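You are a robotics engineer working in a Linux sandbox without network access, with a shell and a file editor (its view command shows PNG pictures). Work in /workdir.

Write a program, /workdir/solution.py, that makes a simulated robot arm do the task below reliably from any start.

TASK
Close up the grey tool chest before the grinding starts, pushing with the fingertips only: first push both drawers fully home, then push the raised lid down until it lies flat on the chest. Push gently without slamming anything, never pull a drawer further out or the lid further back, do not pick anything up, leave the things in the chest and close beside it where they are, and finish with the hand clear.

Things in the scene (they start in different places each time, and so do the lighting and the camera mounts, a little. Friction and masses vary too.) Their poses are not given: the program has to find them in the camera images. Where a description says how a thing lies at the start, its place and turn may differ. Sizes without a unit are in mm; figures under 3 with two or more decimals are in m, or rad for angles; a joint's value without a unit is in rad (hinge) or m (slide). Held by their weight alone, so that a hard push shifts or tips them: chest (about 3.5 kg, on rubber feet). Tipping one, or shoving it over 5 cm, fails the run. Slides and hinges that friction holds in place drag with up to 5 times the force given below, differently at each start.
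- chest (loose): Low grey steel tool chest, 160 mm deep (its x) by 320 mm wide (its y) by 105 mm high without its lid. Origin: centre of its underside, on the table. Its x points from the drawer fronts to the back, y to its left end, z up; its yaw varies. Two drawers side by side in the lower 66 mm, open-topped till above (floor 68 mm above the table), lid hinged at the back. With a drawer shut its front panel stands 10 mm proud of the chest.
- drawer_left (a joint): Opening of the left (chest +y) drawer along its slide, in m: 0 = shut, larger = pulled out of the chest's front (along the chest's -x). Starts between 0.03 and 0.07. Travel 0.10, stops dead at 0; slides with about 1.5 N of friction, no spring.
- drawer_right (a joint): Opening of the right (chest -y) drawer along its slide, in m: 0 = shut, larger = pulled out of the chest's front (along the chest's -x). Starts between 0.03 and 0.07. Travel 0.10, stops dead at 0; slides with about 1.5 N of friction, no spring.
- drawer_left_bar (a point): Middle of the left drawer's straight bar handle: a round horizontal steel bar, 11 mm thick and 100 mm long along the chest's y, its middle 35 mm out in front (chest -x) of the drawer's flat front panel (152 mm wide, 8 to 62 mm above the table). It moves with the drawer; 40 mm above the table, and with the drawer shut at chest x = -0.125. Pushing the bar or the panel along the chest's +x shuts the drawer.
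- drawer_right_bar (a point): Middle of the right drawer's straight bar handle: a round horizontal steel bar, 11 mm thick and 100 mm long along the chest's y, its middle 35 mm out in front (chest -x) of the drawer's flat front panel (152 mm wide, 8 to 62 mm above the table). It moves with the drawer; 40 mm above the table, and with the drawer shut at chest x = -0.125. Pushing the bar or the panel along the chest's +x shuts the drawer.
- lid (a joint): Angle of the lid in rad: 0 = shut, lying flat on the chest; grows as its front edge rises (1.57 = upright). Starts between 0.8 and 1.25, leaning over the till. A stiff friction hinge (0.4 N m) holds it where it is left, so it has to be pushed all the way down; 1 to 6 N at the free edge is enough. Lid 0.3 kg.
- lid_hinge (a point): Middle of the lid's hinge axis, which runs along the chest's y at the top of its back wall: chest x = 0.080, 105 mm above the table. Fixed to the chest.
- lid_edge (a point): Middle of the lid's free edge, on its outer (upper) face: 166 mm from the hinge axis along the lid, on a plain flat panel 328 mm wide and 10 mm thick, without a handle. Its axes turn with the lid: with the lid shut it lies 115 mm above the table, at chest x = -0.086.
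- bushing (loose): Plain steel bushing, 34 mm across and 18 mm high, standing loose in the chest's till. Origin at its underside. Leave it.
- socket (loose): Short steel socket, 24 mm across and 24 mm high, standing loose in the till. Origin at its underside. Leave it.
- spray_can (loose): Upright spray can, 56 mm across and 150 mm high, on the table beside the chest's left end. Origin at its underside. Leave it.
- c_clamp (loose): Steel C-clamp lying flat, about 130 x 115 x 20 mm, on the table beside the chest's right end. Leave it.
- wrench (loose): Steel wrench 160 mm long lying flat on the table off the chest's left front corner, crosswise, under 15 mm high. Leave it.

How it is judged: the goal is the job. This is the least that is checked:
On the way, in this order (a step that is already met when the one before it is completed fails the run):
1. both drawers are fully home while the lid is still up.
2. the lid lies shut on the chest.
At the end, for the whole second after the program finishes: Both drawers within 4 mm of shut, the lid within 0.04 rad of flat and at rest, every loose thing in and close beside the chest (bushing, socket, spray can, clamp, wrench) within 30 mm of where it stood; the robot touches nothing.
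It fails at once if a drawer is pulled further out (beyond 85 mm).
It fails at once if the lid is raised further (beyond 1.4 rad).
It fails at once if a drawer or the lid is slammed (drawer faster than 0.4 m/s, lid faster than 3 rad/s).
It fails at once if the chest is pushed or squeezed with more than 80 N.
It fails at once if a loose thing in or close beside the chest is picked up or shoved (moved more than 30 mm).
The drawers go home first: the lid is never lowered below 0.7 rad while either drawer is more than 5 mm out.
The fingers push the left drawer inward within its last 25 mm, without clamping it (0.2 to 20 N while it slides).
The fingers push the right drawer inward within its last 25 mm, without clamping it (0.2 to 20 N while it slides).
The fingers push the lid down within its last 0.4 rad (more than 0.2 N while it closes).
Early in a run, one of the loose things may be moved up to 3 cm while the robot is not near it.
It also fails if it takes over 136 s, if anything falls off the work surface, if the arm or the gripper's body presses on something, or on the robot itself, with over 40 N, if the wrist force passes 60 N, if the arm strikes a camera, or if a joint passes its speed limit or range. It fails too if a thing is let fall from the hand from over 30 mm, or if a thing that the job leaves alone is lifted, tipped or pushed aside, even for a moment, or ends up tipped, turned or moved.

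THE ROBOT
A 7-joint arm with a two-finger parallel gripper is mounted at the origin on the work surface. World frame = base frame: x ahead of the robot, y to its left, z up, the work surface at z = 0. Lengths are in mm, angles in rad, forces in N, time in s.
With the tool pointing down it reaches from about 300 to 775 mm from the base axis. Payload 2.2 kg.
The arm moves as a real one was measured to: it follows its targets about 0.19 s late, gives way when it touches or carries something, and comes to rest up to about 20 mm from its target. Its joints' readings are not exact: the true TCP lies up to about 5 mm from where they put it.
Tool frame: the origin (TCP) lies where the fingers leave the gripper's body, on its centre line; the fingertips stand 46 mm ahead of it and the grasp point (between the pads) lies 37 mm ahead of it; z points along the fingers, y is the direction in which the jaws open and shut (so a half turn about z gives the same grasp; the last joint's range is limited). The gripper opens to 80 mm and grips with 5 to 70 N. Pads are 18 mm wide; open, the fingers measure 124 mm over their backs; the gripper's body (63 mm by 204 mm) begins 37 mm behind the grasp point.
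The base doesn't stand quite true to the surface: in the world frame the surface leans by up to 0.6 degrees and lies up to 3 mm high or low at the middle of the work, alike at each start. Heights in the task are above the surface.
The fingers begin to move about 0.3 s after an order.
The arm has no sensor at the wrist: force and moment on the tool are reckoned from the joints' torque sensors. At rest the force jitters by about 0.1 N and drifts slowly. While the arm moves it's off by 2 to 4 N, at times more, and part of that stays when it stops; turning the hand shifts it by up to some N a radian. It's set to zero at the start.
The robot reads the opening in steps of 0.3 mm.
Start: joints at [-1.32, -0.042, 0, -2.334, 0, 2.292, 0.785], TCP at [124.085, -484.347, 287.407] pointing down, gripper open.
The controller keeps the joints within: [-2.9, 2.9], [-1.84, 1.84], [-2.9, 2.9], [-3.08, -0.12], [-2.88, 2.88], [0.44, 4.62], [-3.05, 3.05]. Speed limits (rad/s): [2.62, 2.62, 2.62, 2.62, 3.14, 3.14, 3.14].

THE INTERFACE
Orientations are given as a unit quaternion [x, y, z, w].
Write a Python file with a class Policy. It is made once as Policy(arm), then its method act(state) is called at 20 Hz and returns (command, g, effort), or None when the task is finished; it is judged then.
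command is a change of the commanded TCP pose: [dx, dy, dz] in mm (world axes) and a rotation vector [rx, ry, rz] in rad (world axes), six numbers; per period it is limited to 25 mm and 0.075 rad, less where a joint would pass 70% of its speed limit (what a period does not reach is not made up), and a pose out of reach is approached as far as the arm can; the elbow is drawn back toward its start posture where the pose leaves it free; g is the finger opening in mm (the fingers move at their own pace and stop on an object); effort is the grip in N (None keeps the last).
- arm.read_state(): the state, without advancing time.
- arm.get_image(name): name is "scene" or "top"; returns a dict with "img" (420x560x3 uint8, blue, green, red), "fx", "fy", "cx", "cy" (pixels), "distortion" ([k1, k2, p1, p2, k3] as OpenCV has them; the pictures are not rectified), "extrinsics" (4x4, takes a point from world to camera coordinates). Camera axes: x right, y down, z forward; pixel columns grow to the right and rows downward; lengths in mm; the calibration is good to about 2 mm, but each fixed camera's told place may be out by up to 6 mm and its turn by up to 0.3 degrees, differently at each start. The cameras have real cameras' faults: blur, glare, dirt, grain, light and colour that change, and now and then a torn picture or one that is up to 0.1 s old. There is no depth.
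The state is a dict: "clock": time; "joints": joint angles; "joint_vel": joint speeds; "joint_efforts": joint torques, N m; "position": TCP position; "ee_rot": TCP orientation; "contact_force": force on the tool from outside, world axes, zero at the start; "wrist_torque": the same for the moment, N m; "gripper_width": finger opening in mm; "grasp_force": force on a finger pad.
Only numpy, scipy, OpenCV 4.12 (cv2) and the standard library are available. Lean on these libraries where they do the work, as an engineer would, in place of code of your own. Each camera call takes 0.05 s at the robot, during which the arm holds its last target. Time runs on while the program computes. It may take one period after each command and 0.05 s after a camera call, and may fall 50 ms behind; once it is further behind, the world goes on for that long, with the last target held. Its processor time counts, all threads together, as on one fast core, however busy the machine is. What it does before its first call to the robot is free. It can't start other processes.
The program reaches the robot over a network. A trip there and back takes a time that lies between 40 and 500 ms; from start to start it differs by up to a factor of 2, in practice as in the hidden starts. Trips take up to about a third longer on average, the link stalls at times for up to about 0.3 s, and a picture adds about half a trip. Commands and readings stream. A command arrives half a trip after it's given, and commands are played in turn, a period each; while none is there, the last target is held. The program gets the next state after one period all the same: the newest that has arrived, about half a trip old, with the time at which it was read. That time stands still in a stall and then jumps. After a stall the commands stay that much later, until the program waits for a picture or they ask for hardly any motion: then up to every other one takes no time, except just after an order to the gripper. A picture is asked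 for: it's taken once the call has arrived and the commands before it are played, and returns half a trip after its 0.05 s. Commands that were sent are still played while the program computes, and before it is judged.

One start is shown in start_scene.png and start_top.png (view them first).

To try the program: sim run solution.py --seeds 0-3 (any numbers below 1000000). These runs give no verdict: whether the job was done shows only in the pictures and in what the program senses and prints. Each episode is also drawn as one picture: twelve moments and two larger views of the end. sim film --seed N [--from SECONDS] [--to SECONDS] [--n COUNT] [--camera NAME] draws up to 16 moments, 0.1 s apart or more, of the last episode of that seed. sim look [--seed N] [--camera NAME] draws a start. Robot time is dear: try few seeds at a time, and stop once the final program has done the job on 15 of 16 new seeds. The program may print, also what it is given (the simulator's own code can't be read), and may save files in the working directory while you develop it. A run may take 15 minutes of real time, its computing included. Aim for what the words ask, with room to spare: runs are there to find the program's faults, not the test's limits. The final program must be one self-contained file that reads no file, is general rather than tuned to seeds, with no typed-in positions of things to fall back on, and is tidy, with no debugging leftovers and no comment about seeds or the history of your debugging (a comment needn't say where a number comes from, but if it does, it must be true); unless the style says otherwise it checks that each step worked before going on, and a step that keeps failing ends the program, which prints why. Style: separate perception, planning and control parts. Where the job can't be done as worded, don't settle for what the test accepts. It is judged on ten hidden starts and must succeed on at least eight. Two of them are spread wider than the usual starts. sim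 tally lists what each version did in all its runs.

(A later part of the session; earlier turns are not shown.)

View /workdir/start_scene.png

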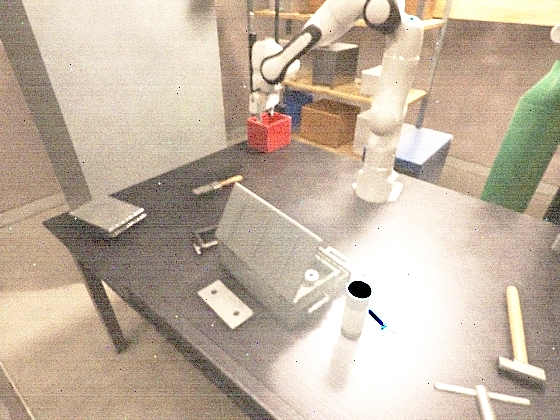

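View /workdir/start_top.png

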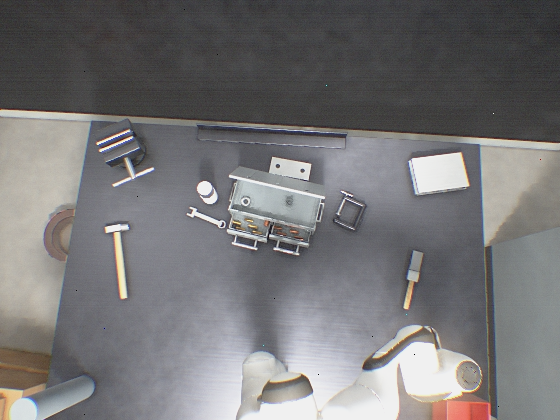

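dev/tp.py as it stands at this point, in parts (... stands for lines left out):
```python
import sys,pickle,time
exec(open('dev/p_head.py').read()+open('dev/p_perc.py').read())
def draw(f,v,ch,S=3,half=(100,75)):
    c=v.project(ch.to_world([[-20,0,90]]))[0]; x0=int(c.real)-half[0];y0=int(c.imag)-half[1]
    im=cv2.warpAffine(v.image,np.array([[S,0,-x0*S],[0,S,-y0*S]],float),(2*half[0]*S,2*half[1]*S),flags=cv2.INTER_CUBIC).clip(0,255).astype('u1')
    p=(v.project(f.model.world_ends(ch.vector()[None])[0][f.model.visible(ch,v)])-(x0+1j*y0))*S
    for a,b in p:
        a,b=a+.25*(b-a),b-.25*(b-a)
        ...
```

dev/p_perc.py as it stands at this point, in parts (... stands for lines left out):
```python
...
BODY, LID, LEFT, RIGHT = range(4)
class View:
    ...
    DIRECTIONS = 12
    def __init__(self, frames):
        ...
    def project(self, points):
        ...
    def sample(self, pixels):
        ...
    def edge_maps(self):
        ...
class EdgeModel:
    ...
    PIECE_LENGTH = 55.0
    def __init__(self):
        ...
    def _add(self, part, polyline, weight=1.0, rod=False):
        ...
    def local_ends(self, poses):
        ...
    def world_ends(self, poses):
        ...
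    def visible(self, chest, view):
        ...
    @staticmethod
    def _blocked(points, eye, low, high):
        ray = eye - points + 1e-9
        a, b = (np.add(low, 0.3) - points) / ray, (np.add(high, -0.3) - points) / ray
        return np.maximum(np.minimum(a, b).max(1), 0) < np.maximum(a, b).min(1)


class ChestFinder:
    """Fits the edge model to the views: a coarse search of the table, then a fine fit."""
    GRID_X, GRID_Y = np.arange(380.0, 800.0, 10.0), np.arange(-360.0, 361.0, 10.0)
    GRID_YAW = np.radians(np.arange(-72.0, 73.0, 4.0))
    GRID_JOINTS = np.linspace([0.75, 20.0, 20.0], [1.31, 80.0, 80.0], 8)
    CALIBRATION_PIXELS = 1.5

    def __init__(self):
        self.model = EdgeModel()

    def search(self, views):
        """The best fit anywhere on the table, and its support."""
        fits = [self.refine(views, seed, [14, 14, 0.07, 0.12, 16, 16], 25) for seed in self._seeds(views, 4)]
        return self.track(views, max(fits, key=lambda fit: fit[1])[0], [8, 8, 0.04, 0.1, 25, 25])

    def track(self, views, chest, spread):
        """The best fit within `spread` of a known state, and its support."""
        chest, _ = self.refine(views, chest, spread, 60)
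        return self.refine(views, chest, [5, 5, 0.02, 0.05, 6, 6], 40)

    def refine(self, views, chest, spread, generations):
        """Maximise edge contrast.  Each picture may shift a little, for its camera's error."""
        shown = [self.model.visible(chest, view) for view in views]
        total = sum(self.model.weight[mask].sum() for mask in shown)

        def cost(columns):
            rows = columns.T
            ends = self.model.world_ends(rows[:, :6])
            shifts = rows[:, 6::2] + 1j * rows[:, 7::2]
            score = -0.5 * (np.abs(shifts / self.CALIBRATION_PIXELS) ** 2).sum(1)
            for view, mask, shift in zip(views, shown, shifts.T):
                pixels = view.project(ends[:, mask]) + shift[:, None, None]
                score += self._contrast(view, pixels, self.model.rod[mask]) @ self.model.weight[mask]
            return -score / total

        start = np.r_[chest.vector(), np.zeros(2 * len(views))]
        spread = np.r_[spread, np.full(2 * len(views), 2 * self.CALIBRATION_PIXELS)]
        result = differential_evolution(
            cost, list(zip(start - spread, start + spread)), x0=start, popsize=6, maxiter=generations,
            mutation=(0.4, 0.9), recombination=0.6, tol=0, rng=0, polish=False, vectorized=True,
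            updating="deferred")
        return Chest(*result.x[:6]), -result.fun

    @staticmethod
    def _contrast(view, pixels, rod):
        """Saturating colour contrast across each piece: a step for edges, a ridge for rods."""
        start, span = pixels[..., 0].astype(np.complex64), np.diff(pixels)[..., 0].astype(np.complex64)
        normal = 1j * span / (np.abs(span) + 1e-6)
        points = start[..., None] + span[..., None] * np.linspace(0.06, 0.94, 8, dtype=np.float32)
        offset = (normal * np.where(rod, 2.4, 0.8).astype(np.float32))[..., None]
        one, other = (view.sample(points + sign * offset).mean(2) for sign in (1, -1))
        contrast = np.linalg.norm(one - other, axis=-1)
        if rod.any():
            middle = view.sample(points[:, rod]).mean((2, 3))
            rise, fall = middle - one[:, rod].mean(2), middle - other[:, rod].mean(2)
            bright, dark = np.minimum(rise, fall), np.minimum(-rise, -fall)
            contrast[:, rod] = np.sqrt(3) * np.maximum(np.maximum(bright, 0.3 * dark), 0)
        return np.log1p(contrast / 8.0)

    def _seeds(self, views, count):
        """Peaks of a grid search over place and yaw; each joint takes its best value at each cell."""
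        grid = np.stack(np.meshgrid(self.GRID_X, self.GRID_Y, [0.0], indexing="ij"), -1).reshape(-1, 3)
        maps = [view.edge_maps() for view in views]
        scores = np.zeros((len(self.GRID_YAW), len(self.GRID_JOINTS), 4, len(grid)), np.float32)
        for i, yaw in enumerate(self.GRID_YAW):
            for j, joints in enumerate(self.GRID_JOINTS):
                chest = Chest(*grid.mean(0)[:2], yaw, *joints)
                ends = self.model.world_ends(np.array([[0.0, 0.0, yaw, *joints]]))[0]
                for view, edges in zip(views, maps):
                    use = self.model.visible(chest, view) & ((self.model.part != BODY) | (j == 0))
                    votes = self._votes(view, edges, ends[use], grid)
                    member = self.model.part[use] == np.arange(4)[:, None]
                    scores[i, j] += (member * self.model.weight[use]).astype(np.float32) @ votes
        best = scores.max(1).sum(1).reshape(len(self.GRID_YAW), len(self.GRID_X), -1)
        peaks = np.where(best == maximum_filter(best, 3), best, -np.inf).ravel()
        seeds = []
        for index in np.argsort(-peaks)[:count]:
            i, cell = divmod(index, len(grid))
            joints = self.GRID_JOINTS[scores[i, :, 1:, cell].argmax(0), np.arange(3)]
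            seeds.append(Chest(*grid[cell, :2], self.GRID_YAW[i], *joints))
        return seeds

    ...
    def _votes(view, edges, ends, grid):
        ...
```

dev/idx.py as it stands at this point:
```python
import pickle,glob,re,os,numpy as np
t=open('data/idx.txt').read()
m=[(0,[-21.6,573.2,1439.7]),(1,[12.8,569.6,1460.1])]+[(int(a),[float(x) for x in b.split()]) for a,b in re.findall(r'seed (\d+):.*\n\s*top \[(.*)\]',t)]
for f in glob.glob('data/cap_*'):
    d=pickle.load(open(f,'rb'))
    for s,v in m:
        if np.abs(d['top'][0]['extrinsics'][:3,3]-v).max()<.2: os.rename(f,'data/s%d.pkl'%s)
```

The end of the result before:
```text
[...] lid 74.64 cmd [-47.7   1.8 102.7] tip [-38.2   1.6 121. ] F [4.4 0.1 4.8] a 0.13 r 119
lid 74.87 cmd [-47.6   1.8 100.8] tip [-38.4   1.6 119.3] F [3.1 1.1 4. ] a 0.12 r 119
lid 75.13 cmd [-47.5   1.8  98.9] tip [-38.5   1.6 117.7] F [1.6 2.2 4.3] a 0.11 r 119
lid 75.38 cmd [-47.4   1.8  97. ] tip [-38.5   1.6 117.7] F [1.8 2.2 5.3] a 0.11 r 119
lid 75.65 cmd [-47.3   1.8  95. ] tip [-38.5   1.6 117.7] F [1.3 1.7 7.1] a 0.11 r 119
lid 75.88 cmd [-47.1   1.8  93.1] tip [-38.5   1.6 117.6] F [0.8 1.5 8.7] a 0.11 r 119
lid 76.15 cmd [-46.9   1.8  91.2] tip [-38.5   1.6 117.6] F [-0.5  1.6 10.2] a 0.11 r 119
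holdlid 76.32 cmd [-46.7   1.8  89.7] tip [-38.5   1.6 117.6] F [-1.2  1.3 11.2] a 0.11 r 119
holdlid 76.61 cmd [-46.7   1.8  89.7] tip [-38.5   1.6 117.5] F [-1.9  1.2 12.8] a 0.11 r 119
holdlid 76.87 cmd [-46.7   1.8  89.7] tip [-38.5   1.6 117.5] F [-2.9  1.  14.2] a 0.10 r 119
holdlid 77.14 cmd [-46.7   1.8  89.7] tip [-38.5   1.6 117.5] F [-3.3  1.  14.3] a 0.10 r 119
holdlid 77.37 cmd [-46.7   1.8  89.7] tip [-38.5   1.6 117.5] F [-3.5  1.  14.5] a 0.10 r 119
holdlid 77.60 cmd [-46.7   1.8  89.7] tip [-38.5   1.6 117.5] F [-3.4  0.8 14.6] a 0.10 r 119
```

```bash
cd /workdir; python3 - <<'E'
s=open('dev/p_perc.py').read()
s=s.replace('''    CALIBRATION_PIXELS = 1.5
''','''    JOINT_LIMITS = np.array([[-0.1, -10.0, -10.0], [1.5, 100.0, 100.0]])
    CALIBRATION_PIXELS = 1.5
''')
s=s.replace('''        result = differential_evolution(
            cost, list(zip(start - spread, start + spread)), x0=start, popsize=6, maxiter=generations,
''','''        bounds = np.array([start - spread, start + spread])
        bounds[:, 3:6] = np.clip(bounds[:, 3:6], *self.JOINT_LIMITS)
        start = np.clip(start, bounds[0] + 1e-6, bounds[1] - 1e-6)
        result = differential_evolution(
            cost, bounds.T, x0=start, popsize=6, maxiter=generations,
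''')
s=s.replace("self._seeds(views, 4)]","self._guesses(views, 3)]").replace("def _seeds","def _guesses").replace("seeds = []","guesses = []").replace("seeds.append","guesses.append").replace("return seeds","return guesses")
s=s.replace('''        fits = [self.refine(views, seed, [14, 14, 0.07, 0.12, 16, 16], 25) for seed in self._guesses(views, 3)]
''','''        fits = [self.refine(views, guess, [14, 14, 0.07, 0.12, 16, 16], 25)
                for guess in self._guesses(views, 3)]
''')
s+='''class Eyes:
    """Takes the pictures and keeps the current estimate of the chest."""
    CAMERAS = ("top", "scene")
    MIN_SUPPORT = 1.1
    MOVED = 10.0

    def __init__(self, arm):
        self.arm = arm
        self.finder = ChestFinder()
        self.chest = None

    def _views(self, frames):
        return [View([self.arm.get_image(name) for _ in range(frames)]) for name in self.CAMERAS]

    def find(self):
        """Search the whole table for the chest."""
        for frames in (3, 5):
            self.chest, support = self.finder.search(self._views(frames))
            if support > self.MIN_SUPPORT:
                return
        raise TaskFailed(f"the chest cannot be made out in the pictures (support {support:.2f})")

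    def update(self, **expected):
        """Measure pose and joints again, starting from the joint values expected by now."""
        self.chest, support = self.finder.track(self._views(3), replace(self.chest, **expected),
                                                [20, 20, 0.1, 0.5, 80, 80])
        if support < self.MIN_SUPPORT:
            self.find()

    def chest_has_moved(self):
        """Check the pose alone, for when the arm hides the drawers; a changed pose is adopted."""
        views, old = self._views(2), self.chest
        _, unmoved = self.finder.refine(views, old, [3, 3, 0.01, 0.02, 1, 1], 20)
        new, support = self.finder.track(views, old, [36, 36, 0.2, 0.03, 1, 1])
        shift = max(np.linalg.norm(new.to_world([BAR_X, y, 0]) - old.to_world([BAR_X, y, 0]))
                    for y in DRAWER_Y.values())
        moved = shift > self.MOVED and support > 1.08 * unmoved
        if moved:
            self.chest = new
        return moved


'''
open('dev/p_perc.py','w').write(s)
E
cat > dev/p_ctl.py <<'E'
# ------------------------------------------------------------------------------ planning

FINGER_LENGTH, FINGER_HALF_WIDTH = 46.0, 9.0
NEAREST_REACH, FARTHEST_REACH = 300.0, 755.0
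TRAVEL_Z = 315.0         # fingertip height that clears the lid at any angle
HOVER_Z = 100.0          # fingertip height that clears the drawers
DRAWER_PUSH_Z = 25.0     # the side of the fingers meets the bar, the tips stay off the table
WIDEST_START = 70.0      # the furthest out that a drawer starts


class Path:
    """A fingertip polyline, addressed by distance along it."""

    def __init__(self, points):
        self.points = np.array(points, float)
        self.marks = np.r_[0.0, np.cumsum(np.linalg.norm(np.diff(self.points, axis=0), axis=1))]
        self.length = self.marks[-1]

    def at(self, distance):
        return np.stack([np.interp(distance, self.marks, axis) for axis in self.points.T], -1)

    def direction(self, distance):
        chord = self.at(distance + 2.0) - self.at(distance - 2.0)
        return chord / np.linalg.norm(chord)

    def progress(self, point):
        distances = np.arange(0.0, self.length, 0.5)
        return distances[np.linalg.norm(self.at(distances) - point, axis=1).argmin()]


@dataclass(frozen=True)
class Push:
    """A path that drives a joint against its stop, and on beyond it since the arm gives way."""
    path: Path
    stop: float          # distance along the path at which the stop is expected
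    speed: float
    max_force: float


def with_height(point, z):
    return np.array([point[0], point[1], z])


def plan_travel(start, goal):
    """Up to travel height and round the base to above the goal."""
    a, b = np.log(complex(*start[:2])), np.log(complex(*goal[:2]))
    arc = np.exp(np.linspace(a, b, 30))
    return Path([start, *np.column_stack([arc.real, arc.imag, np.full(len(arc), TRAVEL_Z)])])


def plan_lookout(chest):
    """A place beside the chest where the arm hides it from neither camera."""
    bearing = np.arctan2(chest.y, chest.x) - 0.95
    return np.array([380.0 * np.cos(bearing), 380.0 * np.sin(bearing), TRAVEL_Z])


def plan_drawer(chest, side):
    """A straight push on the middle of the bar, from in front of where it can possibly be."""
    def tip(opening):
        return chest.to_world([BAR_X - BAR_RADIUS - FINGER_HALF_WIDTH - opening, DRAWER_Y[side], DRAWER_PUSH_Z])

    seen = getattr(chest, side)
    run_up = max(seen, WIDEST_START) + 25.0
    while np.hypot(*tip(run_up)[:2]) < NEAREST_REACH and run_up > seen + 18.0:
        run_up -= 1.0
    return Push(Path([tip(run_up), tip(-55.0)]), stop=run_up, speed=24.0, max_force=19.0)


def plan_lid(chest):
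    """An arc about the hinge, from behind the lid down to flat.

    The fingertips press near the free edge, so the gripper's body passes over that edge.  The
    arc winds inward a little: friction then holds the chest down instead of tipping it forward.
    """
    angles = np.linspace(max(chest.lid, 0.0) + 0.18, 0.0, 60)
    radii = np.interp(angles, [0.0, 1.0], [138.0, 149.0])
    for y in sorted(np.arange(-120.0, 121.0, 10.0), key=abs):
        arc = chest.to_world(lid_to_chest(radii, y, LID_THICKNESS, angles) + [FINGER_HALF_WIDTH, 0.0, 0.0])
        if np.hypot(*arc[0, :2]) < FARTHEST_REACH:
            break
    else:
        arc = chest.to_world(lid_to_chest(radii, np.clip(chest.to_local(np.zeros(3))[1], -120.0, 120.0),
                                          LID_THICKNESS, angles) + [FINGER_HALF_WIDTH, 0.0, 0.0])
    return Push(Path([*arc, arc[-1] - [0.0, 0.0, 65.0]]), stop=Path(arc).length, speed=32.0, max_force=32.0)


# ------------------------------------------------------------------------------- control

class Bumped(Exception):
    """The hand met something during a move that should have been free."""


class Hand:
    """Moves the shut fingertips, pointing down.  Motions are generators of one command a period."""
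    PERIOD = 0.05
    GRIP = 20.0
    TURN_RATE = 0.8
    CREEP_SPEED = 8.0
    STOP_WINDOW = 14.0       # how far from the expected place a stop is still believed
    SEATING_FORCE = 10.0     # more than a drawer drags with, less than shifts the chest

    def __init__(self):
        self.history = deque(maxlen=40)
        self.target = self.yaw = None

    def sense(self, state):
        rotation = Rotation.from_quat(state["ee_rot"])
        self.clock = state["clock"]
        self.tip = state["position"] + rotation.apply([0.0, 0.0, FINGER_LENGTH])
        if not self.history or self.clock > self.history[-1][0]:
            self.history.append((self.clock, self.tip, np.array(state["contact_force"], float)))
        self.force = np.mean([force for _, _, force in list(self.history)[-4:]], axis=0)
        if self.target is None:
            self.target, self.yaw = self.tip.copy(), rotation.as_euler("xyz")[2]

    def is_still(self, duration):
        """Whether the fingertips have stood still over the latest readings."""
        for clock, tip, _ in reversed(self.history):
            if np.linalg.norm(tip - self.tip) > 0.6:
                return False
            if self.clock - clock >= duration:
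                return True
        return False

    def _command(self, target, yaw):
        change = np.r_[target - self.target, 0.0, 0.0, yaw - self.yaw]
        self.target, self.yaw = target, yaw
        return change, 0.0, self.GRIP

    def _guard(self, rest_force, limit):
        if np.linalg.norm(self.force - rest_force) > limit:
            raise Bumped

    def follow(self, path, speed, yaw=None, limit=np.inf):
        """Run along a path with a smooth start and end, turning to `yaw` on the way."""
        first_yaw, rest_force = self.yaw, self.force
        turn = 0.0 if yaw is None else yaw - first_yaw
        duration = max(1.5 * path.length / speed, 1.5 * abs(turn) / self.TURN_RATE, 0.4)
        for u in np.linspace(0.0, 1.0, int(duration / self.PERIOD) + 2)[1:]:
            share = u * u * (3.0 - 2.0 * u)
            yield self._command(path.at(share * path.length), first_yaw + share * turn)
            self._guard(rest_force, limit)

    def move(self, goal, speed, yaw=None, limit=np.inf):
        yield from self.follow(Path([self.target, goal]), speed, yaw, limit)

    def rest(self):
        """Wait out the delays of link and arm, until the hand stands still."""
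        for period in range(50):
            if period >= 14 and self.is_still(0.2):
                return
            yield self._command(self.target, self.yaw)

    def place(self, goal, speed, limit=14.0):
        """Go to a point in free space and correct what the arm leaves short."""
        rest_force = self.force
        yield from self.move(goal, speed, limit=limit)
        for corrections_left in (3, 2, 1, 0):
            yield from self.rest()
            self._guard(rest_force, limit)
            error = goal - self.tip
            if np.linalg.norm(error) < 4.0 or not corrections_left:
                break
            yield from self.move(self.target + error, 60.0, limit=limit)
        if np.linalg.norm(error) > 12.0:
            raise TaskFailed(f"the hand stays {np.linalg.norm(error):.0f} mm from {goal.round()}")

    def push(self, plan):
        """Push until the joint stands firm.  Returns whether that was where its stop should be."""
        path, rest_force = plan.path, self.force
        offset = self.target - path.at(0.0)
        drag = deque([0.0], maxlen=20)
        sent = 0.0
        while sent < path.length:
            progress = path.progress(self.tip)
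            remaining = plan.stop - progress
            force = (rest_force - self.force) @ path.direction(progress)
            if not self.is_still(0.25):
                drag.append(force)
            firm = self.is_still(0.5) and force > max(self.SEATING_FORCE, np.median(drag) + 3.0)
            if abs(remaining) < self.STOP_WINDOW and firm:
                return True
            if force > plan.max_force or remaining < -self.STOP_WINDOW:
                return abs(remaining) < self.STOP_WINDOW
            sent += self.PERIOD * np.interp(remaining, [18.0, 32.0], [self.CREEP_SPEED, plan.speed])
            yield self._command(path.at(sent) + offset, self.yaw)
        return False


class Policy:
    """Runs the job step by step, and checks each step by touch and by sight."""
    ATTEMPTS = 3
    DEADLINE = 128.0
    TRAVEL_SPEED = 380.0
    TRAVEL_FORCE = 25.0
    DRAWER_LOOKS_SHUT = 6.0
    LID_LOOKS_SHUT = 0.06

    def __init__(self, arm):
        self.eyes = Eyes(arm)
        self.hand = Hand()
        self.commands = self._run()

    def act(self, state):
        self.hand.sense(state)
        return next(self.commands, None)

    def _run(self):
        try:
            self.eyes.find()
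            print(f"found: {self.eyes.chest}")
            yield from self._until_done("the drawers", self._close_drawers)
            yield from self._until_done("the lid", self._close_lid)
            print(f"done: {self.eyes.chest}")
        except TaskFailed as reason:
            print(f"giving up: {reason}")
            yield from self.hand.move(with_height(self.hand.target, TRAVEL_Z), 150.0)
        yield from self.hand.rest()

    def _until_done(self, name, step):
        for attempt in range(self.ATTEMPTS):
            try:
                if (yield from step(attempt)):
                    return
                print(f"{name}: not shut yet; {self.eyes.chest}")
            except Bumped:
                print(f"{name}: the hand touched something on its way; looking again")
                yield from self.hand.move(self.hand.tip + [0.0, 0.0, 40.0], 150.0)
                yield from self._look()
            if self.hand.clock > self.DEADLINE:
                break
        raise TaskFailed(f"{name} could not be shut")

    def _travel(self, goal):
        yield from self.hand.follow(plan_travel(self.hand.target, goal), self.TRAVEL_SPEED,
                                    self.eyes.chest.yaw, self.TRAVEL_FORCE)

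    def _look(self, **expected):
        yield from self._travel(plan_lookout(self.eyes.chest))
        self.eyes.update(**expected)

    def _close_drawers(self, attempt):
        hand, eyes = self.hand, self.eyes
        felt_home = {}
        for side in DRAWER_Y:
            if not felt_home:
                start = plan_drawer(eyes.chest, side).path.at(0.0)
                yield from self._travel(start)
                yield from hand.move(with_height(start, HOVER_Z), 250.0, limit=self.TRAVEL_FORCE)
                if eyes.chest_has_moved():
                    print(f"moved: {eyes.chest}")
            felt_home[side] = yield from self._push_drawer(side)
        yield from self._look(left=0.0, right=0.0)
        return all(self._is_shut(felt, getattr(eyes.chest, side) / self.DRAWER_LOOKS_SHUT, attempt)
                   for side, felt in felt_home.items())

    def _push_drawer(self, side):
        hand = self.hand
        plan = plan_drawer(self.eyes.chest, side)
        start, inward = plan.path.at(0.0), plan.path.direction(0.0)
        yield from hand.move(with_height(start, HOVER_Z), 220.0, self.eyes.chest.yaw)
        yield from hand.place(start, 100.0)
        felt_home = yield from hand.push(plan)
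        clear = hand.tip - 30.0 * inward
        yield from hand.move(clear, 120.0)
        yield from hand.move(with_height(clear, HOVER_Z), 160.0)
        return felt_home

    def _close_lid(self, attempt):
        hand = self.hand
        plan = plan_lid(self.eyes.chest)
        start = plan.path.at(0.0)
        yield from self._travel(start)
        yield from hand.place(start, 110.0)
        felt_flat = yield from hand.push(plan)
        yield from hand.move(hand.tip + [0.0, 0.0, 30.0], 100.0)
        yield from self._look(lid=0.0)
        return self._is_shut(felt_flat, self.eyes.chest.lid / self.LID_LOOKS_SHUT, attempt)

    @staticmethod
    def _is_shut(felt_stop, seen_gap, attempt):
        """Touch and sight must agree; `seen_gap` is in units of what the cameras can tell from shut.

        After a repeated push either may be a little less sure: a light chest can slide before its
        stop feels firm, and glare can shift an edge.
        """
        if attempt == 0:
            return felt_stop and seen_gap < 1.0
        return seen_gap < (2.0 if felt_stop else 0.6)
E
cat > dev/wrap.py <<'E'

import pickle as _pk
_push=Hand.push
def _p(s,plan):
    f0=s.force;t0=s.clock;s.tag='push%d'%plan.speed;R=[]
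    g=_push(s,plan)
    try:
        while True:
            c=next(g);p=plan.path.progress(s.tip);R.append((p,(f0-s.force)@plan.path.direction(p),np.linalg.norm(f0-s.force),*s.tip));yield c
    except StopIteration as e: r=e.value
    R=np.array(R);m=(plan.stop-R[:,0]>8)&(plan.stop-R[:,0]<22);ch=s.pol.eyes.chest
    x=''
    if plan.speed>30:
        q=ch.to_local(R[:,3:])-HINGE-[9,0,0];rr=np.sqrt(q[:,0]**2+q[:,2]**2-100);x='r '+str(rr[::len(rr)//7].round())+' early F %.1f'%R[:len(R)//2,2].max()
    print('  push',r,'t %.1f-%.1f'%(t0,s.clock),'tip',ch.to_local(s.tip).round(1),'drag %.1f'%(np.median(R[m,1]) if m.any() else -1),'F %.1f'%R[-1,1],x);s.tag='';return r
Hand.push=_p
_v=Eyes._views
def _vv(s,n):
    fr=[[s.arm.get_image(c) for _ in range(n)] for c in s.CAMERAS];s.pol.pics.append((fr,s.chest.vector() if s.chest else None));return [View(f) for f in fr]
Eyes._views=_vv
_t=ChestFinder.track
def _tt(s,*a):
    r=_t(s,*a);print('  fit',r[0],'%.2f'%r[1]);return r
ChestFinder.track=_tt
_P=Policy
class Policy(_P):
    def act(s,st):
        if not hasattr(s,'L'): s.L=[];s.pics=[];s.hand.pol=s.eyes.pol=s;s.hand.tag=''
        r=_P.act(s,st)
        s.L.append((st,s.hand.tag,s.hand.target.copy()))
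        if r is None: _pk.dump((s.eyes.chest.vector(),s.L,s.pics),open('/workdir/data/run_%.0f_%.0f.pkl'%(s.eyes.chest.x,s.eyes.chest.y),'wb'))
        return r
E
cat > dev/build.sh <<'E'
cd /workdir; cat dev/p_head.py dev/p_perc.py dev/p_ctl.py > solution.py; cat solution.py dev/wrap.py > dev/dbg.py
E
sh dev/build.sh; time sim run dev/dbg.py --seeds 2-5
```

```text
seed 2: ran (66.63 s, 4.42 s of it while the program computed)
  peaks (forces smoothed over 0.04 s; joint_speed as a share of its limit): {'wrist_N': 14.45, 'joint_speed': 0.32}
  printed:
      fit chest at (590, -137), yaw -0.722, lid 1.01, drawers 61.8 and 52.8 mm out 1.97
    found: chest at (590, -137), yaw -0.722, lid 1.01, drawers 61.8 and 52.8 mm out
      fit chest at (588, -140), yaw -0.723, lid 1.01, drawers 61.2 and 53.5 mm out 1.77
      push True t 16.1-23.8 tip [-131.3   82.6   25.1] drag 6.3 F 9.9 
      push True t 30.1-37.5 tip [-132.2  -78.6   25.2] drag 6.8 F 10.1 
      fit chest at (590, -139), yaw -0.723, lid 1.01, drawers -2.2 and -2.2 mm out 1.95
      push True t 49.4-56.3 tip [-46.7   1.6 117.8] drag 7.3 F 12.3 r [147. 140. 140. 139. 138. 137. 136. 136.] early F 9.4
      fit chest at (590, -138), yaw -0.723, lid -0.00, drawers -0.1 and -0.3 mm out 2.15
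    done: chest at (590, -138), yaw -0.723, lid -0.00, drawers -0.1 and -0.3 mm out
seed 3: ran (65.23 s, 3.51 s of it while the program computed)
  peaks (forces smoothed over 0.04 s; joint_speed as a share of its limit): {'wrist_N': 16.29, 'joint_speed': 0.27}
  printed:
      fit chest at (623, -119), yaw 0.284, lid 1.09, drawers 63.7 and 35.6 mm out 2.09
    found: chest at (623, -119), yaw 0.284, lid 1.09, drawers 63.7 and 35.6 mm out
      fit chest at (625, -120), yaw 0.284, lid 1.09, drawers 63.4 and 36.1 mm out 1.98
      push True t 16.3-23.6 tip [-137.6   77.4   25.2] drag 6.5 F 9.8 
      push True t 30.0-36.9 tip [-138.7  -82.7   24.9] drag 4.7 F 9.8 
      fit chest at (625, -116), yaw 0.282, lid 1.09, drawers -1.5 and -1.5 mm out 2.11
      push True t 48.6-55.8 tip [-50.5  -4.1 117.9] drag 5.3 F 10.2 r [147. 140. 141. 141. 140. 141. 140. 140.] early F 8.7
      fit chest at (626, -120), yaw 0.283, lid 0.01, drawers 0.8 and 1.2 mm out 2.33
    done: chest at (626, -120), yaw 0.283, lid 0.01, drawers 0.8 and 1.2 mm out
seed 4: ran (69.03 s, 3.91 s of it while the program computed)
  peaks (forces smoothed over 0.04 s; joint_speed as a share of its limit): {'wrist_N': 13.74, 'joint_speed': 0.32}
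  printed:
      fit chest at (595, 84), yaw -0.359, lid 1.24, drawers 50.0 and 36.8 mm out 1.91
    found: chest at (595, 84), yaw -0.359, lid 1.24, drawers 50.0 and 36.8 mm out
      fit chest at (594, 82), yaw -0.359, lid 1.24, drawers 50.1 and 37.5 mm out 1.72
      push True t 16.7-24.8 tip [-129.3   83.1   25.1] drag 9.2 F 11.9 
      push True t 30.9-39.7 tip [-129.2  -78.1   25. ] drag 1.4 F 9.9 
      fit chest at (596, 84), yaw -0.358, lid 1.24, drawers -3.0 and -2.6 mm out 1.95
      push True t 51.0-59.0 tip [-46.5  -0.7 117.7] drag 4.1 F 9.6 r [146. 141. 140. 138. 136. 136. 136. 136.] early F 4.5
      fit chest at (595, 81), yaw -0.360, lid 0.01, drawers -0.4 and 0.4 mm out 2.04
    done: chest at (595, 81), yaw -0.360, lid 0.01, drawers -0.4 and 0.4 mm out
seed 5: ran (66.37 s, 4.0 s of it while the program computed)
  peaks (forces smoothed over 0.04 s; joint_speed as a share of its limit): {'wrist_N': 15.45, 'joint_speed': 0.3}
  printed:
      fit chest at (621, 157), yaw -0.244, lid 0.94, drawers 49.5 and 40.3 mm out 2.05
    found: chest at (621, 157), yaw -0.244, lid 0.94, drawers 49.5 and 40.3 mm out
      fit chest at (621, 156), yaw -0.244, lid 0.94, drawers 49.9 and 40.1 mm out 1.90
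      push True t 16.5-23.7 tip [-135.2   83.    24.9] drag 5.4 F 9.9 
      push True t 29.8-38.2 tip [-135.2  -78.3   24.7] drag 0.8 F 9.7 
      fit chest at (621, 158), yaw -0.244, lid 0.94, drawers 5.0 and 2.0 mm out 1.94
      push True t 49.9-56.5 tip [-47.1   0.9 117.7] drag 4.3 F 9.8 r [147. 140. 139. 138. 138. 137. 137.] early F 8.1
      fit chest at (623, 160), yaw -0.243, lid 0.00, drawers 0.6 and 0.9 mm out 2.30
    done: chest at (623, 160), yaw -0.243, lid 0.00, drawers 0.6 and 0.9 mm out
seed 2 drawn, picture: /workdir/pics/film_22_2.png
seed 3 drawn, picture: /workdir/pics/film_22_3.png
seed 4 drawn, picture: /workdir/pics/film_22_4.png
seed 5 drawn, picture: /workdir/pics/film_22_5.png
4 run

real	1m37.001s
user	0m0.035s
sys	0m0.004s
```

```bash
cd /workdir; python3 - <<'E'
s=open('dev/p_perc.py').read()
s=s.replace("np.linspace([0.75, 20.0, 20.0], [1.31, 80.0, 80.0], 8)","np.vstack([np.linspace([0.75, 20.0, 20.0], [1.31, 80.0, 80.0], 8), np.zeros(3)])")
s=s.replace("[20, 20, 0.1, 0.5, 80, 80]","[20, 20, 0.1, 1.5, 100, 100]")
open('dev/p_perc.py','w').write(s)
s=open('dev/p_ctl.py').read()
a=s.index("    for y in sorted(");b=s.index("    return Push(Path([*arc")
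s=s[:a]+'''    arcs = [chest.to_world(lid_to_chest(radii, y, LID_THICKNESS, angles) + [FINGER_HALF_WIDTH, 0.0, 0.0])
            for y in sorted(np.arange(-120.0, 121.0, 10.0), key=abs)]
    arc = min(arcs, key=lambda points: max(np.hypot(*points[0, :2]), FARTHEST_REACH))
'''+s[b:]
s=s.replace('''instead of tipping it forward.
''','''instead of tipping it forward.
    It runs down the middle of the lid, or as near the middle as the arm reaches.
''')
s=s.replace('''30.0], 100.0)
''','''30.0], 100.0)
        yield from hand.rest()
''')
open('dev/p_ctl.py','w').write(s)
E
sh dev/build.sh
cat > dev/t2.py <<'E'
import sys,pickle,glob
sys.path.insert(0,'.')
from solution import *
from multiprocessing import Pool
class A:
    def __init__(s,fr):s.fr=dict(zip(('top','scene'),fr));s.i=0
    def get_image(s,c):s.i+=1;return s.fr[c][s.i%len(s.fr[c])]
def deg(fr,ch,rng,c):
    v=View(fr[:1]);p=v.project(ch.to_world([[-150,rng.uniform(-80,80),40]]))[0];yy,xx=np.mgrid[:420,:560]
    g=230*np.exp(-((xx-p.real)**2+(yy-p.imag)**2)/2/60**2)[...,None]
    return [dict(f,img=np.clip(cv2.GaussianBlur(f['img'],(0,0),.8)*.7+g+rng.normal(0,10,f['img'].shape),0,255).astype('u1')) for f in fr]
def job(s):
    rng=np.random.default_rng(s)
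    d=pickle.load(open('data/s%d.pkl'%s,'rb'));fr=[d['top'],d['scene']];e=Eyes(A(fr));e.find();ch=e.chest;o='%d %s\n'%(s,ch)
    df=lambda:(e.chest.vector()-ch.vector()).round(2).tolist()
    e.update(left=0.,right=0.);o+='   expect shut drawers %s\n'%df()
    e.chest=ch;e.update(lid=0.);o+='   expect shut lid %s\n'%df()
    e=Eyes(A([deg(f,ch,rng,0) for f in fr]));e.chest,sc=e.finder.search(e._views(3));o+='   degraded %s %.2f'%(df(),sc)
    vs=Eyes(A(fr))._views(3);o+='  wrong-place support %.2f'%e.finder.refine(vs,replace(ch,y=ch.y+70,x=ch.x-50,yaw=ch.yaw+.3),[14,14,.07,.12,16,16],40)[1]
    return o
def job2(f):
    v,L,P=pickle.load(open(f,'rb'));fr,c=P[1];ch=Chest(*c);o=f;rng=np.random.default_rng(1)
    for k in range(4):
        a=rng.uniform(0,7);e=Eyes(A(fr));r=[30,30,20,14][k];e.chest=replace(ch,x=ch.x+r*np.cos(a),y=ch.y+r*np.sin(a),yaw=ch.yaw+rng.uniform(-.08,.08))
        o+=' | %s %s'%(e.chest_has_moved(),(e.chest.vector()-c)[:3].round(2))
    for i,ex in((2,dict(left=0.,right=0.)),(3,dict(lid=0.))):
        fr,c=P[i];e=Eyes(A(fr));e.chest=Chest(*c);e.update(**ex);o+='\n    %s'%e.chest
    return o
with Pool(4) as p:
    print('\n'.join(p.map(job,range(16))));print('\n'.join(p.map(job2,glob.glob('data/run_*'))))
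E
OMP_NUM_THREADS=1 OPENBLAS_NUM_THREADS=1 python3 dev/t2.py
```

```text
0 chest at (608, -3), yaw -0.239, lid 0.96, drawers 57.1 and 48.6 mm out
   expect shut drawers [2.05, -2.49, 0.0, -0.02, 2.33, 4.16]
   expect shut lid [4.94, 2.64, 0.0, -0.02, 3.13, 4.8]
   degraded [1.36, -0.86, -0.0, -0.0, -0.62, 0.59] 0.79  wrong-place support 0.61
1 chest at (601, 160), yaw -0.029, lid 1.20, drawers 64.0 and 57.6 mm out
   expect shut drawers [2.41, 2.02, 0.0, 0.0, -0.54, 0.45]
   expect shut lid [-15.01, 2.53, 0.0, 0.17, -16.79, -58.35]
   degraded [-3.65, 2.06, 0.01, 0.02, -9.54, -26.08] 0.90  wrong-place support 0.83
2 chest at (591, -138), yaw -0.724, lid 1.01, drawers 61.3 and 53.0 mm out
   expect shut drawers [-0.3, -0.42, -0.0, 0.0, -0.08, -0.41]
   expect shut lid [0.65, 3.56, 0.0, 0.0, 0.26, 0.5]
   degraded [1.07, -0.75, 0.0, -0.0, 0.1, -0.35] 0.95  wrong-place support 0.66
3 chest at (623, -119), yaw 0.282, lid 1.09, drawers 64.8 and 34.2 mm out
   expect shut drawers [3.97, 0.11, -0.0, -0.0, 0.19, 1.57]
   expect shut lid [2.69, 1.53, 0.0, -0.02, 3.21, 5.81]
   degraded [1.77, 1.78, 0.01, -0.01, 0.73, 4.96] 1.10  wrong-place support 0.94
4 chest at (594, 82), yaw -0.356, lid 1.24, drawers 50.1 and 37.7 mm out
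   expect shut drawers [-1.16, -0.4, -0.0, 0.0, -0.28, -0.89]
   expect shut lid [0.5, 1.1, -0.0, -1.3, 7.08, 5.03]
   degraded [0.29, -2.74, -0.0, 0.0, 35.1, -0.61] 0.96  wrong-place support 0.77
5 chest at (621, 155), yaw -0.245, lid 0.94, drawers 49.9 and 40.1 mm out
   expect shut drawers [-0.29, 2.57, 0.0, 0.0, -0.53, -0.06]
   expect shut lid [-1.8, 3.99, -0.0, 0.0, 0.08, 0.22]
   degraded [0.28, 10.1, 0.02, 0.03, -8.0, -13.19] 0.86  wrong-place support 0.72
6 chest at (598, -165), yaw -0.135, lid 1.06, drawers 63.8 and 46.9 mm out
   expect shut drawers [2.36, -4.74, 0.0, -0.01, -0.26, 1.7]
   expect shut lid [0.69, -1.55, 0.0, -0.0, -0.36, 0.99]
   degraded [0.22, -7.47, -0.0, -0.01, 1.07, 19.21] 0.82  wrong-place support 0.80
7 chest at (632, 48), yaw -0.013, lid 0.89, drawers 35.6 and 55.4 mm out
   expect shut drawers [1.14, 2.44, -0.0, 0.0, 0.09, -0.64]
   expect shut lid [-1.83, 2.77, 0.0, 0.0, 0.32, -0.45]
   degraded [-3.3, 2.67, -0.0, 0.01, 0.2, -0.8] 1.01  wrong-place support 0.73
8 chest at (621, 190), yaw 0.071, lid 0.95, drawers 44.5 and 36.3 mm out
   expect shut drawers [0.04, -0.93, 0.0, 0.0, -0.22, 0.59]
   expect shut lid [-1.54, -0.77, -0.0, 0.01, 1.04, 0.55]
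   degraded [-3.93, 2.02, 0.03, 0.05, -3.77, -24.91] 0.90  wrong-place support 0.82
9 chest at (633, 6), yaw 0.442, lid 0.86, drawers 58.1 and 34.7 mm out
   expect shut drawers [1.97, -0.08, -0.0, -0.0, 1.2, 0.44]
   expect shut lid [2.6, 2.14, 0.0, -0.0, 0.39, 0.75]
   degraded [2.62, 3.6, 0.01, -0.0, 18.13, 0.87] 0.95  wrong-place support 0.99
10 chest at (607, -75), yaw -0.213, lid 0.89, drawers 52.0 and 37.9 mm out
   expect shut drawers [-2.08, -0.92, -0.0, 0.0, 0.53, 0.44]
   expect shut lid [0.22, -1.88, -0.0, -0.0, -0.1, -0.37]
   degraded [1.52, -5.01, 0.0, -0.03, 36.36, 5.91] 0.81  wrong-place support 0.63
11 chest at (574, 107), yaw 0.008, lid 0.87, drawers 67.8 and 49.5 mm out
   expect shut drawers [-1.03, 0.51, -0.0, -0.0, -0.7, -0.53]
   expect shut lid [-1.91, 0.96, -0.0, -0.0, -0.25, 0.24]
   degraded [-196.05, 246.29, -1.36, -0.95, -17.91, 10.78] 0.53  wrong-place support 0.55
12 chest at (579, 184), yaw -0.058, lid 1.15, drawers 37.0 and 33.1 mm out
   expect shut drawers [0.35, -1.29, -0.0, 0.01, -0.94, -0.95]
   expect shut lid [-0.12, 1.13, -0.0, 0.01, -0.63, -0.83]
   degraded [0.66, 3.13, 0.0, 0.01, -1.89, -33.84] 1.05  wrong-place support 0.82
13 chest at (633, 19), yaw -0.232, lid 0.85, drawers 50.7 and 51.2 mm out
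   expect shut drawers [1.83, -0.85, 0.0, 0.0, -0.23, -0.26]
   expect shut lid [0.22, -0.98, -0.0, 0.0, -0.19, -0.5]
   degraded [-0.47, -1.91, -0.0, -0.0, 33.31, -1.57] 0.84  wrong-place support 0.59
14 chest at (626, -78), yaw -0.171, lid 0.97, drawers 56.9 and 61.2 mm out
   expect shut drawers [4.68, 1.15, -0.0, -0.02, 2.75, 4.07]
   expect shut lid [0.94, 1.08, 0.0, -0.01, 2.18, 3.89]
   degraded [3.67, 4.71, 0.0, -0.03, 6.21, 6.95] 0.85  wrong-place support 0.77
15 chest at (615, 84), yaw -0.037, lid 0.92, drawers 38.4 and 40.8 mm out
   expect shut drawers [0.02, -1.23, -0.0, -0.0, 0.71, 0.9]
   expect shut lid [0.85, -0.31, 0.0, -0.01, 0.33, 1.22]
   degraded [-0.1, -0.38, -0.0, -0.04, -0.24, -1.0] 1.03  wrong-place support 0.66
data/run_623_160.pkl | True [ 0.96 -1.65 -0.  ] | True [ 0.04 -1.1   0.  ] | True [-0.31 -1.62  0.  ] | False [ 1.236e+01 -6.580e+00 -1.000e-02]
    chest at (620, 160), yaw -0.245, lid 0.97, drawers -2.0 and -1.9 mm out
    chest at (622, 160), yaw -0.243, lid 0.00, drawers 0.3 and 0.8 mm out
data/run_590_-138.pkl | True [-1.36 -1.78 -0.  ] | True [-0.24  0.18 -0.  ] | True [1.25 0.23 0.  ] | False [ 1.236e+01 -6.580e+00 -1.000e-02]
    chest at (588, -140), yaw -0.725, lid 1.00, drawers -1.3 and -2.1 mm out
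    chest at (591, -142), yaw -0.721, lid 0.00, drawers -0.1 and -0.5 mm out
data/run_595_81.pkl | True [-1.99 -1.68  0.  ] | True [-0.73 -0.78 -0.  ] | True [-0.18 -1.37 -0.  ] | False [ 1.236e+01 -6.580e+00 -1.000e-02]
    chest at (594, 84), yaw -0.357, lid 1.24, drawers -4.0 and -2.9 mm out
    chest at (594, 78), yaw -0.362, lid -0.00, drawers 0.3 and 0.8 mm out
data/run_626_-120.pkl | True [ 2.68 -2.42  0.  ] | True [-0.19 -0.43  0.  ] | True [ 1.84  0.62 -0.  ] | False [ 1.236e+01 -6.580e+00 -1.000e-02]
    chest at (625, -118), yaw 0.281, lid 1.09, drawers -1.9 and -1.7 mm out
    chest at (626, -121), yaw 0.283, lid 0.01, drawers 0.6 and 0.9 mm out
```

```bash
cd /workdir; python3 - <<'E'
s=open('dev/p_perc.py').read()
a=s.index("    def search(self, views):");b=s.index("    @staticmethod\n    def _contrast")
s=s[:a]+'''    def search(self, views):
        """The best fit anywhere on the table."""
        fits = [self.refine(views, guess, [14, 14, 0.07, 0.12, 16, 16], 25)
                for guess in self._guesses(views, 3)]
        return self.track(views, max(fits, key=lambda fit: fit.score).chest)

    def track(self, views, chest):
        """The best fit near a known pose, with each joint tried over its whole range."""
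        fit = self.refine(views, chest, [15, 15, 0.06, 0.06, 8, 8], 30)
        for joint, low, high in zip(("lid", "left", "right"), *self.JOINT_LIMITS):
            trials = [replace(fit.chest, **{joint: value}) for value in np.linspace(low, high, 65)]
            scores = [self._scorer(views, trial)(np.r_[trial.vector(), fit.shifts][None])[0] for trial in trials]
            fit = replace(fit, chest=trials[np.argmax(scores)])
        fit = self.refine(views, fit.chest, [10, 10, 0.04, 0.08, 10, 10], 50)
        return self.refine(views, fit.chest, [6, 6, 0.015, 0.04, 5, 5], 70)

    def refine(self, views, chest, spread, generations):
        """The best fit within `spread` of a Chest vector."""
        score = self._scorer(views, chest)
        start = np.r_[chest.vector(), np.zeros(2 * len(views))]
        spread = np.r_[spread, np.full(2 * len(views), 2 * self.CALIBRATION_PIXELS)]
        bounds = np.array([start - spread, start + spread])
        bounds[:, 3:6] = np.clip(bounds[:, 3:6], *self.JOINT_LIMITS)
        result = differential_evolution(
            lambda columns: -score(columns.T), bounds.T, x0=np.clip(start, bounds[0] + 1e-6, bounds[1] - 1e-6),
            popsize=6, maxiter=generations, mutation=(0.4, 0.9), recombination=0.8, tol=0, rng=0,
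            polish=False, vectorized=True, updating="deferred")
        misplaced = np.tile(result.x, (24, 1))
        turns = np.linspace(0.0, 2 * np.pi, len(misplaced), endpoint=False)
        misplaced[:, :2] += 30.0 * np.column_stack([np.cos(turns), np.sin(turns)])
        return Fit(Chest(*result.x[:6]), result.x[6:], -result.fun, -result.fun / np.median(score(misplaced)))

    def _scorer(self, views, chest):
        """Mean contrast along the edges that show on `chest`, as a function of parameter rows.

        A row is a Chest vector and then a small shift of each picture, for its camera's error.
        """
        shown = [self.model.visible(chest, view) for view in views]
        total = sum(self.model.weight[mask].sum() for mask in shown)

        def score(rows):
            ends = self.model.world_ends(rows[:, :6])
            shifts = rows[:, 6::2] + 1j * rows[:, 7::2]
            value = -0.5 * (np.abs(shifts / self.CALIBRATION_PIXELS) ** 2).sum(1)
            for view, mask, shift in zip(views, shown, shifts.T):
                pixels = view.project(ends[:, mask]) + shift[:, None, None]
                value += self._contrast(view, pixels, self.model.rod[mask]) @ self.model.weight[mask]
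            return value / total

        return score

'''+s[b:]
s=s.replace('''class ChestFinder:''','''@dataclass(frozen=True)
class Fit:
    chest: Chest
    shifts: np.ndarray
    score: float
    clarity: float       # the score relative to that of the same model set down beside the fit


class ChestFinder:''')
a=s.index("class Eyes:")
s=s[:a]+'''class Eyes:
    """Takes the pictures and keeps the current estimate of the chest."""
    CAMERAS = ("top", "scene")
    MIN_CLARITY = 2.0
    MOVED = 7.0

    def __init__(self, arm):
        self.arm = arm
        self.finder = ChestFinder()
        self.chest = None

    def _views(self, frames):
        return [View([self.arm.get_image(name) for _ in range(frames)]) for name in self.CAMERAS]

    def find(self):
        """Search the whole table for the chest."""
        for frames in (3, 6):
            fit = self.finder.search(self._views(frames))
            if fit.clarity > self.MIN_CLARITY:
                self.chest = fit.chest
                return
        raise TaskFailed(f"the chest cannot be made out in the pictures (clarity {fit.clarity:.2f})")

    def update(self, **expected):
        """Measure pose and joints again, starting from the joint values expected by now."""
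        fit = self.finder.track(self._views(3), replace(self.chest, **expected))
        if fit.clarity > self.MIN_CLARITY:
            self.chest = fit.chest
        else:
            self.find()

    def chest_has_moved(self):
        """Check the pose alone, for when the arm hides the drawers; a changed pose is adopted."""
        views, old = self._views(2), self.chest
        fit = self.finder.refine(views, old, [36, 36, 0.2, 0.02, 0.5, 0.5], 60)
        fit = self.finder.refine(views, fit.chest, [8, 8, 0.03, 0.02, 0.5, 0.5], 40)
        shift = max(np.linalg.norm(fit.chest.to_world([BAR_X, y, 0]) - old.to_world([BAR_X, y, 0]))
                    for y in DRAWER_Y.values())
        moved = shift > self.MOVED and fit.clarity > self.MIN_CLARITY
        if moved:
            self.chest = fit.chest
        return moved


'''
open('dev/p_perc.py','w').write(s)

s=open('dev/p_ctl.py').read()
s=s.replace("STOP_WINDOW = 14.0","STOP_WINDOW = 18.0").replace("[18.0, 32.0]","[20.0, 36.0]")
s=s.replace('''    DRAWER_LOOKS_SHUT = 6.0
    LID_LOOKS_SHUT = 0.06
''','''    LOOKS_SHUT = {"left": 4.0, "right": 4.0, "lid": 0.04}
''')
s=s.replace('''        self.commands = self._run()
''','''        self.stops_felt = {joint: [] for joint in self.LOOKS_SHUT}
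        self.commands = self._run()
''')
s=s.replace("for attempt in range(self.ATTEMPTS)","for _ in range(self.ATTEMPTS)").replace("step(attempt)","step()").replace("(self, attempt)","(self)")
a=s.index("        hand, eyes = self.hand");b=s.index("    def _push_drawer")
s=s[:a]+'''        start = plan_drawer(self.eyes.chest, "left").path.at(0.0)
        yield from self._travel(start)
        yield from self.hand.move(with_height(start, HOVER_Z), 250.0, limit=self.TRAVEL_FORCE)
        if self.eyes.chest_has_moved():
            print(f"moved: {self.eyes.chest}")
        yield from self._push_drawer("left")
        yield from self._push_drawer("right")
        yield from self._look(left=0.0, right=0.0)
        return self._is_shut("left") and self._is_shut("right")

'''+s[b:]
s=s.replace("felt_home = yield from hand.push(plan)","self.stops_felt[side].append((yield from hand.push(plan)))").replace("        return felt_home\n","")
s=s.replace("felt_flat = yield from hand.push(plan)",'self.stops_felt["lid"].append((yield from hand.push(plan)))')
a=s.index("        return self._is_shut(felt_flat")
s=s[:a]+'''        return self._is_shut("lid")

    def _is_shut(self, joint):
        """Two witnesses are needed: touch and sight, or touch twice where glare defeats the cameras."""
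        felt = self.stops_felt[joint]
        seen = getattr(self.eyes.chest, joint) < self.LOOKS_SHUT[joint]
        if not seen and felt[-2:] == [True, True]:
            print(f"{joint}: its stop was felt twice, though the cameras do not confirm it")
            return True
        return seen and felt[-1]
'''
open('dev/p_ctl.py','w').write(s)
s=open('dev/wrap.py').read()
s=s.replace("r[0],'%.2f'%r[1]","r.chest,'%.2f %.2f'%(r.score,r.clarity)")
open('dev/wrap.py','w').write(s)
s=open('dev/t2.py').read()
s=s.replace("e.chest,sc=e.finder.search(e._views(3));","F=e.finder.search(e._views(3));e.chest,sc=F.chest,F.clarity;").replace("16,16],40)[1]","16,16],40).clarity")
s=s.replace("    df=","    o+='   clarity %.2f\\n'%e.finder.track(e._views(3),ch).clarity\n    df=")
s=s.replace("ch=Chest(*c);o=f;","ch=Chest(*c);e=Eyes(A(fr));o=f+' %.2f'%e.finder.refine(e._views(2),ch,[8,8,.03,.02,.5,.5],40).clarity;")
s=s.replace("o+='\\n    %s'%e.chest","o+='\\n    %s %.2f'%(e.chest,e.finder.track(e._views(3),e.chest).clarity)")
open('dev/t2.py','w').write(s)
E
sh dev/build.sh;time OMP_NUM_THREADS=1 OPENBLAS_NUM_THREADS=1 python3 dev/t2.py
```

```text
0 chest at (608, -4), yaw -0.237, lid 0.96, drawers 57.1 and 48.7 mm out
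   clarity 3.57
   expect shut drawers [1.72, -1.99, 0.0, -0.02, 3.19, 4.84]
   expect shut lid [1.82, -2.52, 0.0, -0.02, 3.32, 4.71]
   degraded [3.14, -0.78, 0.0, -0.02, -50.5, 4.09] 2.40  wrong-place support 1.35
1 chest at (601, 159), yaw -0.028, lid 1.20, drawers 64.3 and 57.6 mm out
   clarity 2.91
   expect shut drawers [-0.56, 0.61, 0.0, 0.0, -0.31, -0.31]
   expect shut lid [-2.76, 4.75, 0.0, 0.11, -6.97, -7.27]
   degraded [-8.31, 2.72, -0.0, 0.12, -66.63, -67.22] 2.25  wrong-place support 1.29
2 chest at (590, -138), yaw -0.722, lid 1.01, drawers 61.6 and 53.0 mm out
   clarity 3.55
   expect shut drawers [0.74, -0.34, 0.0, -0.0, 0.03, 0.3]
   expect shut lid [-1.94, -2.1, 0.0, -0.0, 0.21, 0.63]
   degraded [1.05, 0.03, -0.0, -0.0, 0.25, -61.12] 2.54  wrong-place support 1.26
3 chest at (623, -119), yaw 0.283, lid 1.09, drawers 64.3 and 35.6 mm out
   clarity 3.88
   expect shut drawers [1.29, 0.84, -0.0, 0.0, 0.0, -0.34]
   expect shut lid [0.58, -0.49, 0.0, 0.0, -0.21, -0.3]
   degraded [1.86, 0.59, 0.0, -0.01, 1.37, -42.05] 2.46  wrong-place support 1.65
4 chest at (593, 84), yaw -0.359, lid 1.24, drawers 50.1 and 36.9 mm out
   clarity 2.89
   expect shut drawers [1.76, 0.38, -0.0, -0.0, -0.3, -0.29]
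   expect shut lid [1.56, -1.21, 0.0, -0.01, 0.37, 0.84]
   degraded [-0.89, -6.22, 0.0, 0.0, -57.28, -0.13] 2.31  wrong-place support 1.21
5 chest at (621, 158), yaw -0.244, lid 0.94, drawers 49.5 and 40.6 mm out
   clarity 3.43
   expect shut drawers [0.1, -0.47, 0.0, -0.0, 0.18, 0.23]
   expect shut lid [8.48, 1.85, 0.0, -0.92, 7.71, 6.17]
   degraded [0.26, 6.86, 0.02, 0.03, -46.6, -32.36] 2.27  wrong-place support 1.36
6 chest at (598, -168), yaw -0.137, lid 1.06, drawers 63.1 and 46.5 mm out
   clarity 3.59
   expect shut drawers [-0.52, 1.17, -0.0, -0.0, 0.11, 0.07]
   expect shut lid [1.27, -2.54, -0.0, -0.03, 3.5, 4.47]
   degraded [0.69, -3.31, -0.0, -0.01, -69.22, -54.2] 2.53  wrong-place support 1.42
7 chest at (633, 52), yaw -0.016, lid 0.89, drawers 36.1 and 55.1 mm out
   clarity 4.21
   expect shut drawers [-2.04, -3.36, 0.0, -0.0, -0.31, 0.68]
   expect shut lid [-2.91, -3.21, 0.0, -0.0, -0.33, 0.23]
   degraded [-2.91, -0.69, 0.0, 0.0, -42.92, -0.22] 2.88  wrong-place support 1.52
8 chest at (619, 190), yaw 0.071, lid 0.96, drawers 45.1 and 36.7 mm out
   clarity 3.64
   expect shut drawers [1.7, 0.35, -0.0, -0.0, 0.05, -0.01]
   expect shut lid [2.82, -0.16, -0.0, -0.0, 0.12, -0.06]
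   degraded [-2.5, 1.32, 0.03, 0.04, -3.92, -43.21] 2.23  wrong-place support 1.66
9 chest at (634, 6), yaw 0.442, lid 0.86, drawers 58.9 and 35.2 mm out
   clarity 3.43
   expect shut drawers [1.21, 0.18, -0.0, -0.0, -0.13, -0.2]
   expect shut lid [8.6, 3.52, -0.0, -0.92, 5.7, 4.6]
   degraded [0.65, 2.88, 0.01, -0.0, -64.19, 0.23] 2.77  wrong-place support 1.53
10 chest at (607, -78), yaw -0.211, lid 0.89, drawers 51.7 and 38.0 mm out
   clarity 3.44
   expect shut drawers [1.39, -0.32, 0.0, -0.03, 3.55, 4.73]
   expect shut lid [1.31, -0.42, 0.0, -0.03, 3.48, 4.65]
   degraded [1.63, -1.31, 0.0, -0.03, -57.6, 5.99] 2.41  wrong-place support 1.43
11 chest at (572, 108), yaw 0.007, lid 0.87, drawers 67.4 and 48.9 mm out
   clarity 3.80
   expect shut drawers [0.29, 0.05, 0.0, 0.0, 0.04, 0.16]
   expect shut lid [0.34, -0.16, -0.0, 0.0, 0.3, 0.03]
   degraded [-193.58, 247.17, -1.35, -0.83, -19.02, 8.21] 1.60  wrong-place support 1.42
12 chest at (579, 185), yaw -0.060, lid 1.16, drawers 36.2 and 32.5 mm out
   clarity 3.47
   expect shut drawers [-1.03, -2.98, 0.0, -0.0, 0.66, 1.36]
   expect shut lid [10.77, 5.87, 0.01, -1.24, 7.11, 8.53]
   degraded [0.92, 2.13, 0.0, 0.0, -0.96, -34.12] 2.36  wrong-place support 1.42
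13 chest at (633, 19), yaw -0.234, lid 0.85, drawers 50.6 and 50.4 mm out
   clarity 4.00
   expect shut drawers [0.83, -0.72, 0.0, -0.0, 0.01, 0.07]
   expect shut lid [6.05, -3.46, 0.0, -0.82, 4.54, 4.71]
   degraded [0.19, -2.89, 0.0, -0.0, -54.12, -0.39] 2.60  wrong-place support 1.31
14 chest at (629, -77), yaw -0.170, lid 0.94, drawers 60.3 and 66.9 mm out
   clarity 3.37
   expect shut drawers [-1.27, 1.31, -0.0, 0.01, -0.15, -1.39]
   expect shut lid [0.92, -0.72, -0.0, -0.0, 0.74, 0.5]
   degraded [1.99, 4.88, 0.0, -0.01, -65.0, 0.97] 2.60  wrong-place support 1.35
15 chest at (613, 82), yaw -0.034, lid 0.88, drawers 39.2 and 42.5 mm out
   clarity 4.24
   expect shut drawers [1.72, 1.99, -0.0, 0.04, -0.49, -0.76]
   expect shut lid [2.64, 2.99, -0.0, 0.04, -0.79, -0.81]
   degraded [0.86, 2.14, -0.0, 0.01, -47.46, -2.37] 2.16  wrong-place support 1.37
data/run_623_160.pkl 3.35 | True [-0.97 -0.35  0.  ] | True [-0.17 -1.16  0.  ] | True [-0.08 -0.96  0.  ] | True [-0.99 -0.62  0.  ]
    chest at (622, 158), yaw -0.244, lid 0.94, drawers 1.5 and 1.5 mm out 3.54
    chest at (622, 160), yaw -0.243, lid 0.00, drawers 0.5 and 1.0 mm out 4.20
data/run_590_-138.pkl 3.41 | True [ 0.47 -1.41  0.  ] | True [ 1.33 -1.24  0.  ] | True [ 1.5 -1.8 -0. ] | True [ 0.42 -2.58  0.  ]
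    chest at (593, -139), yaw -0.722, lid 1.00, drawers -2.0 and -2.0 mm out 3.91
    chest at (593, -142), yaw -0.721, lid -0.00, drawers 0.4 and -0.2 mm out 4.60
data/run_595_81.pkl 2.53 | True [-0.07 -1.37 -0.  ] | True [-2.06 -1.26 -0.  ] | True [-1.66 -1.93  0.  ] | True [-1.75 -1.34 -0.  ]
    chest at (596, 83), yaw -0.356, lid 1.24, drawers -3.5 and -2.6 mm out 2.94
    chest at (595, 77), yaw -0.361, lid -0.00, drawers 0.5 and 1.0 mm out 4.32
data/run_626_-120.pkl 3.30 | True [1.16 0.88 0.  ] | True [0.17 0.62 0.  ] | True [0.5  0.72 0.  ] | True [-0.42  1.12  0.  ]
    chest at (624, -117), yaw 0.283, lid 1.09, drawers -1.7 and -1.8 mm out 4.03
    chest at (626, -120), yaw 0.282, lid 0.01, drawers 0.7 and 1.0 mm out 4.47

real	1m4.959s
user	3m45.245s
sys	0m20.271s
```

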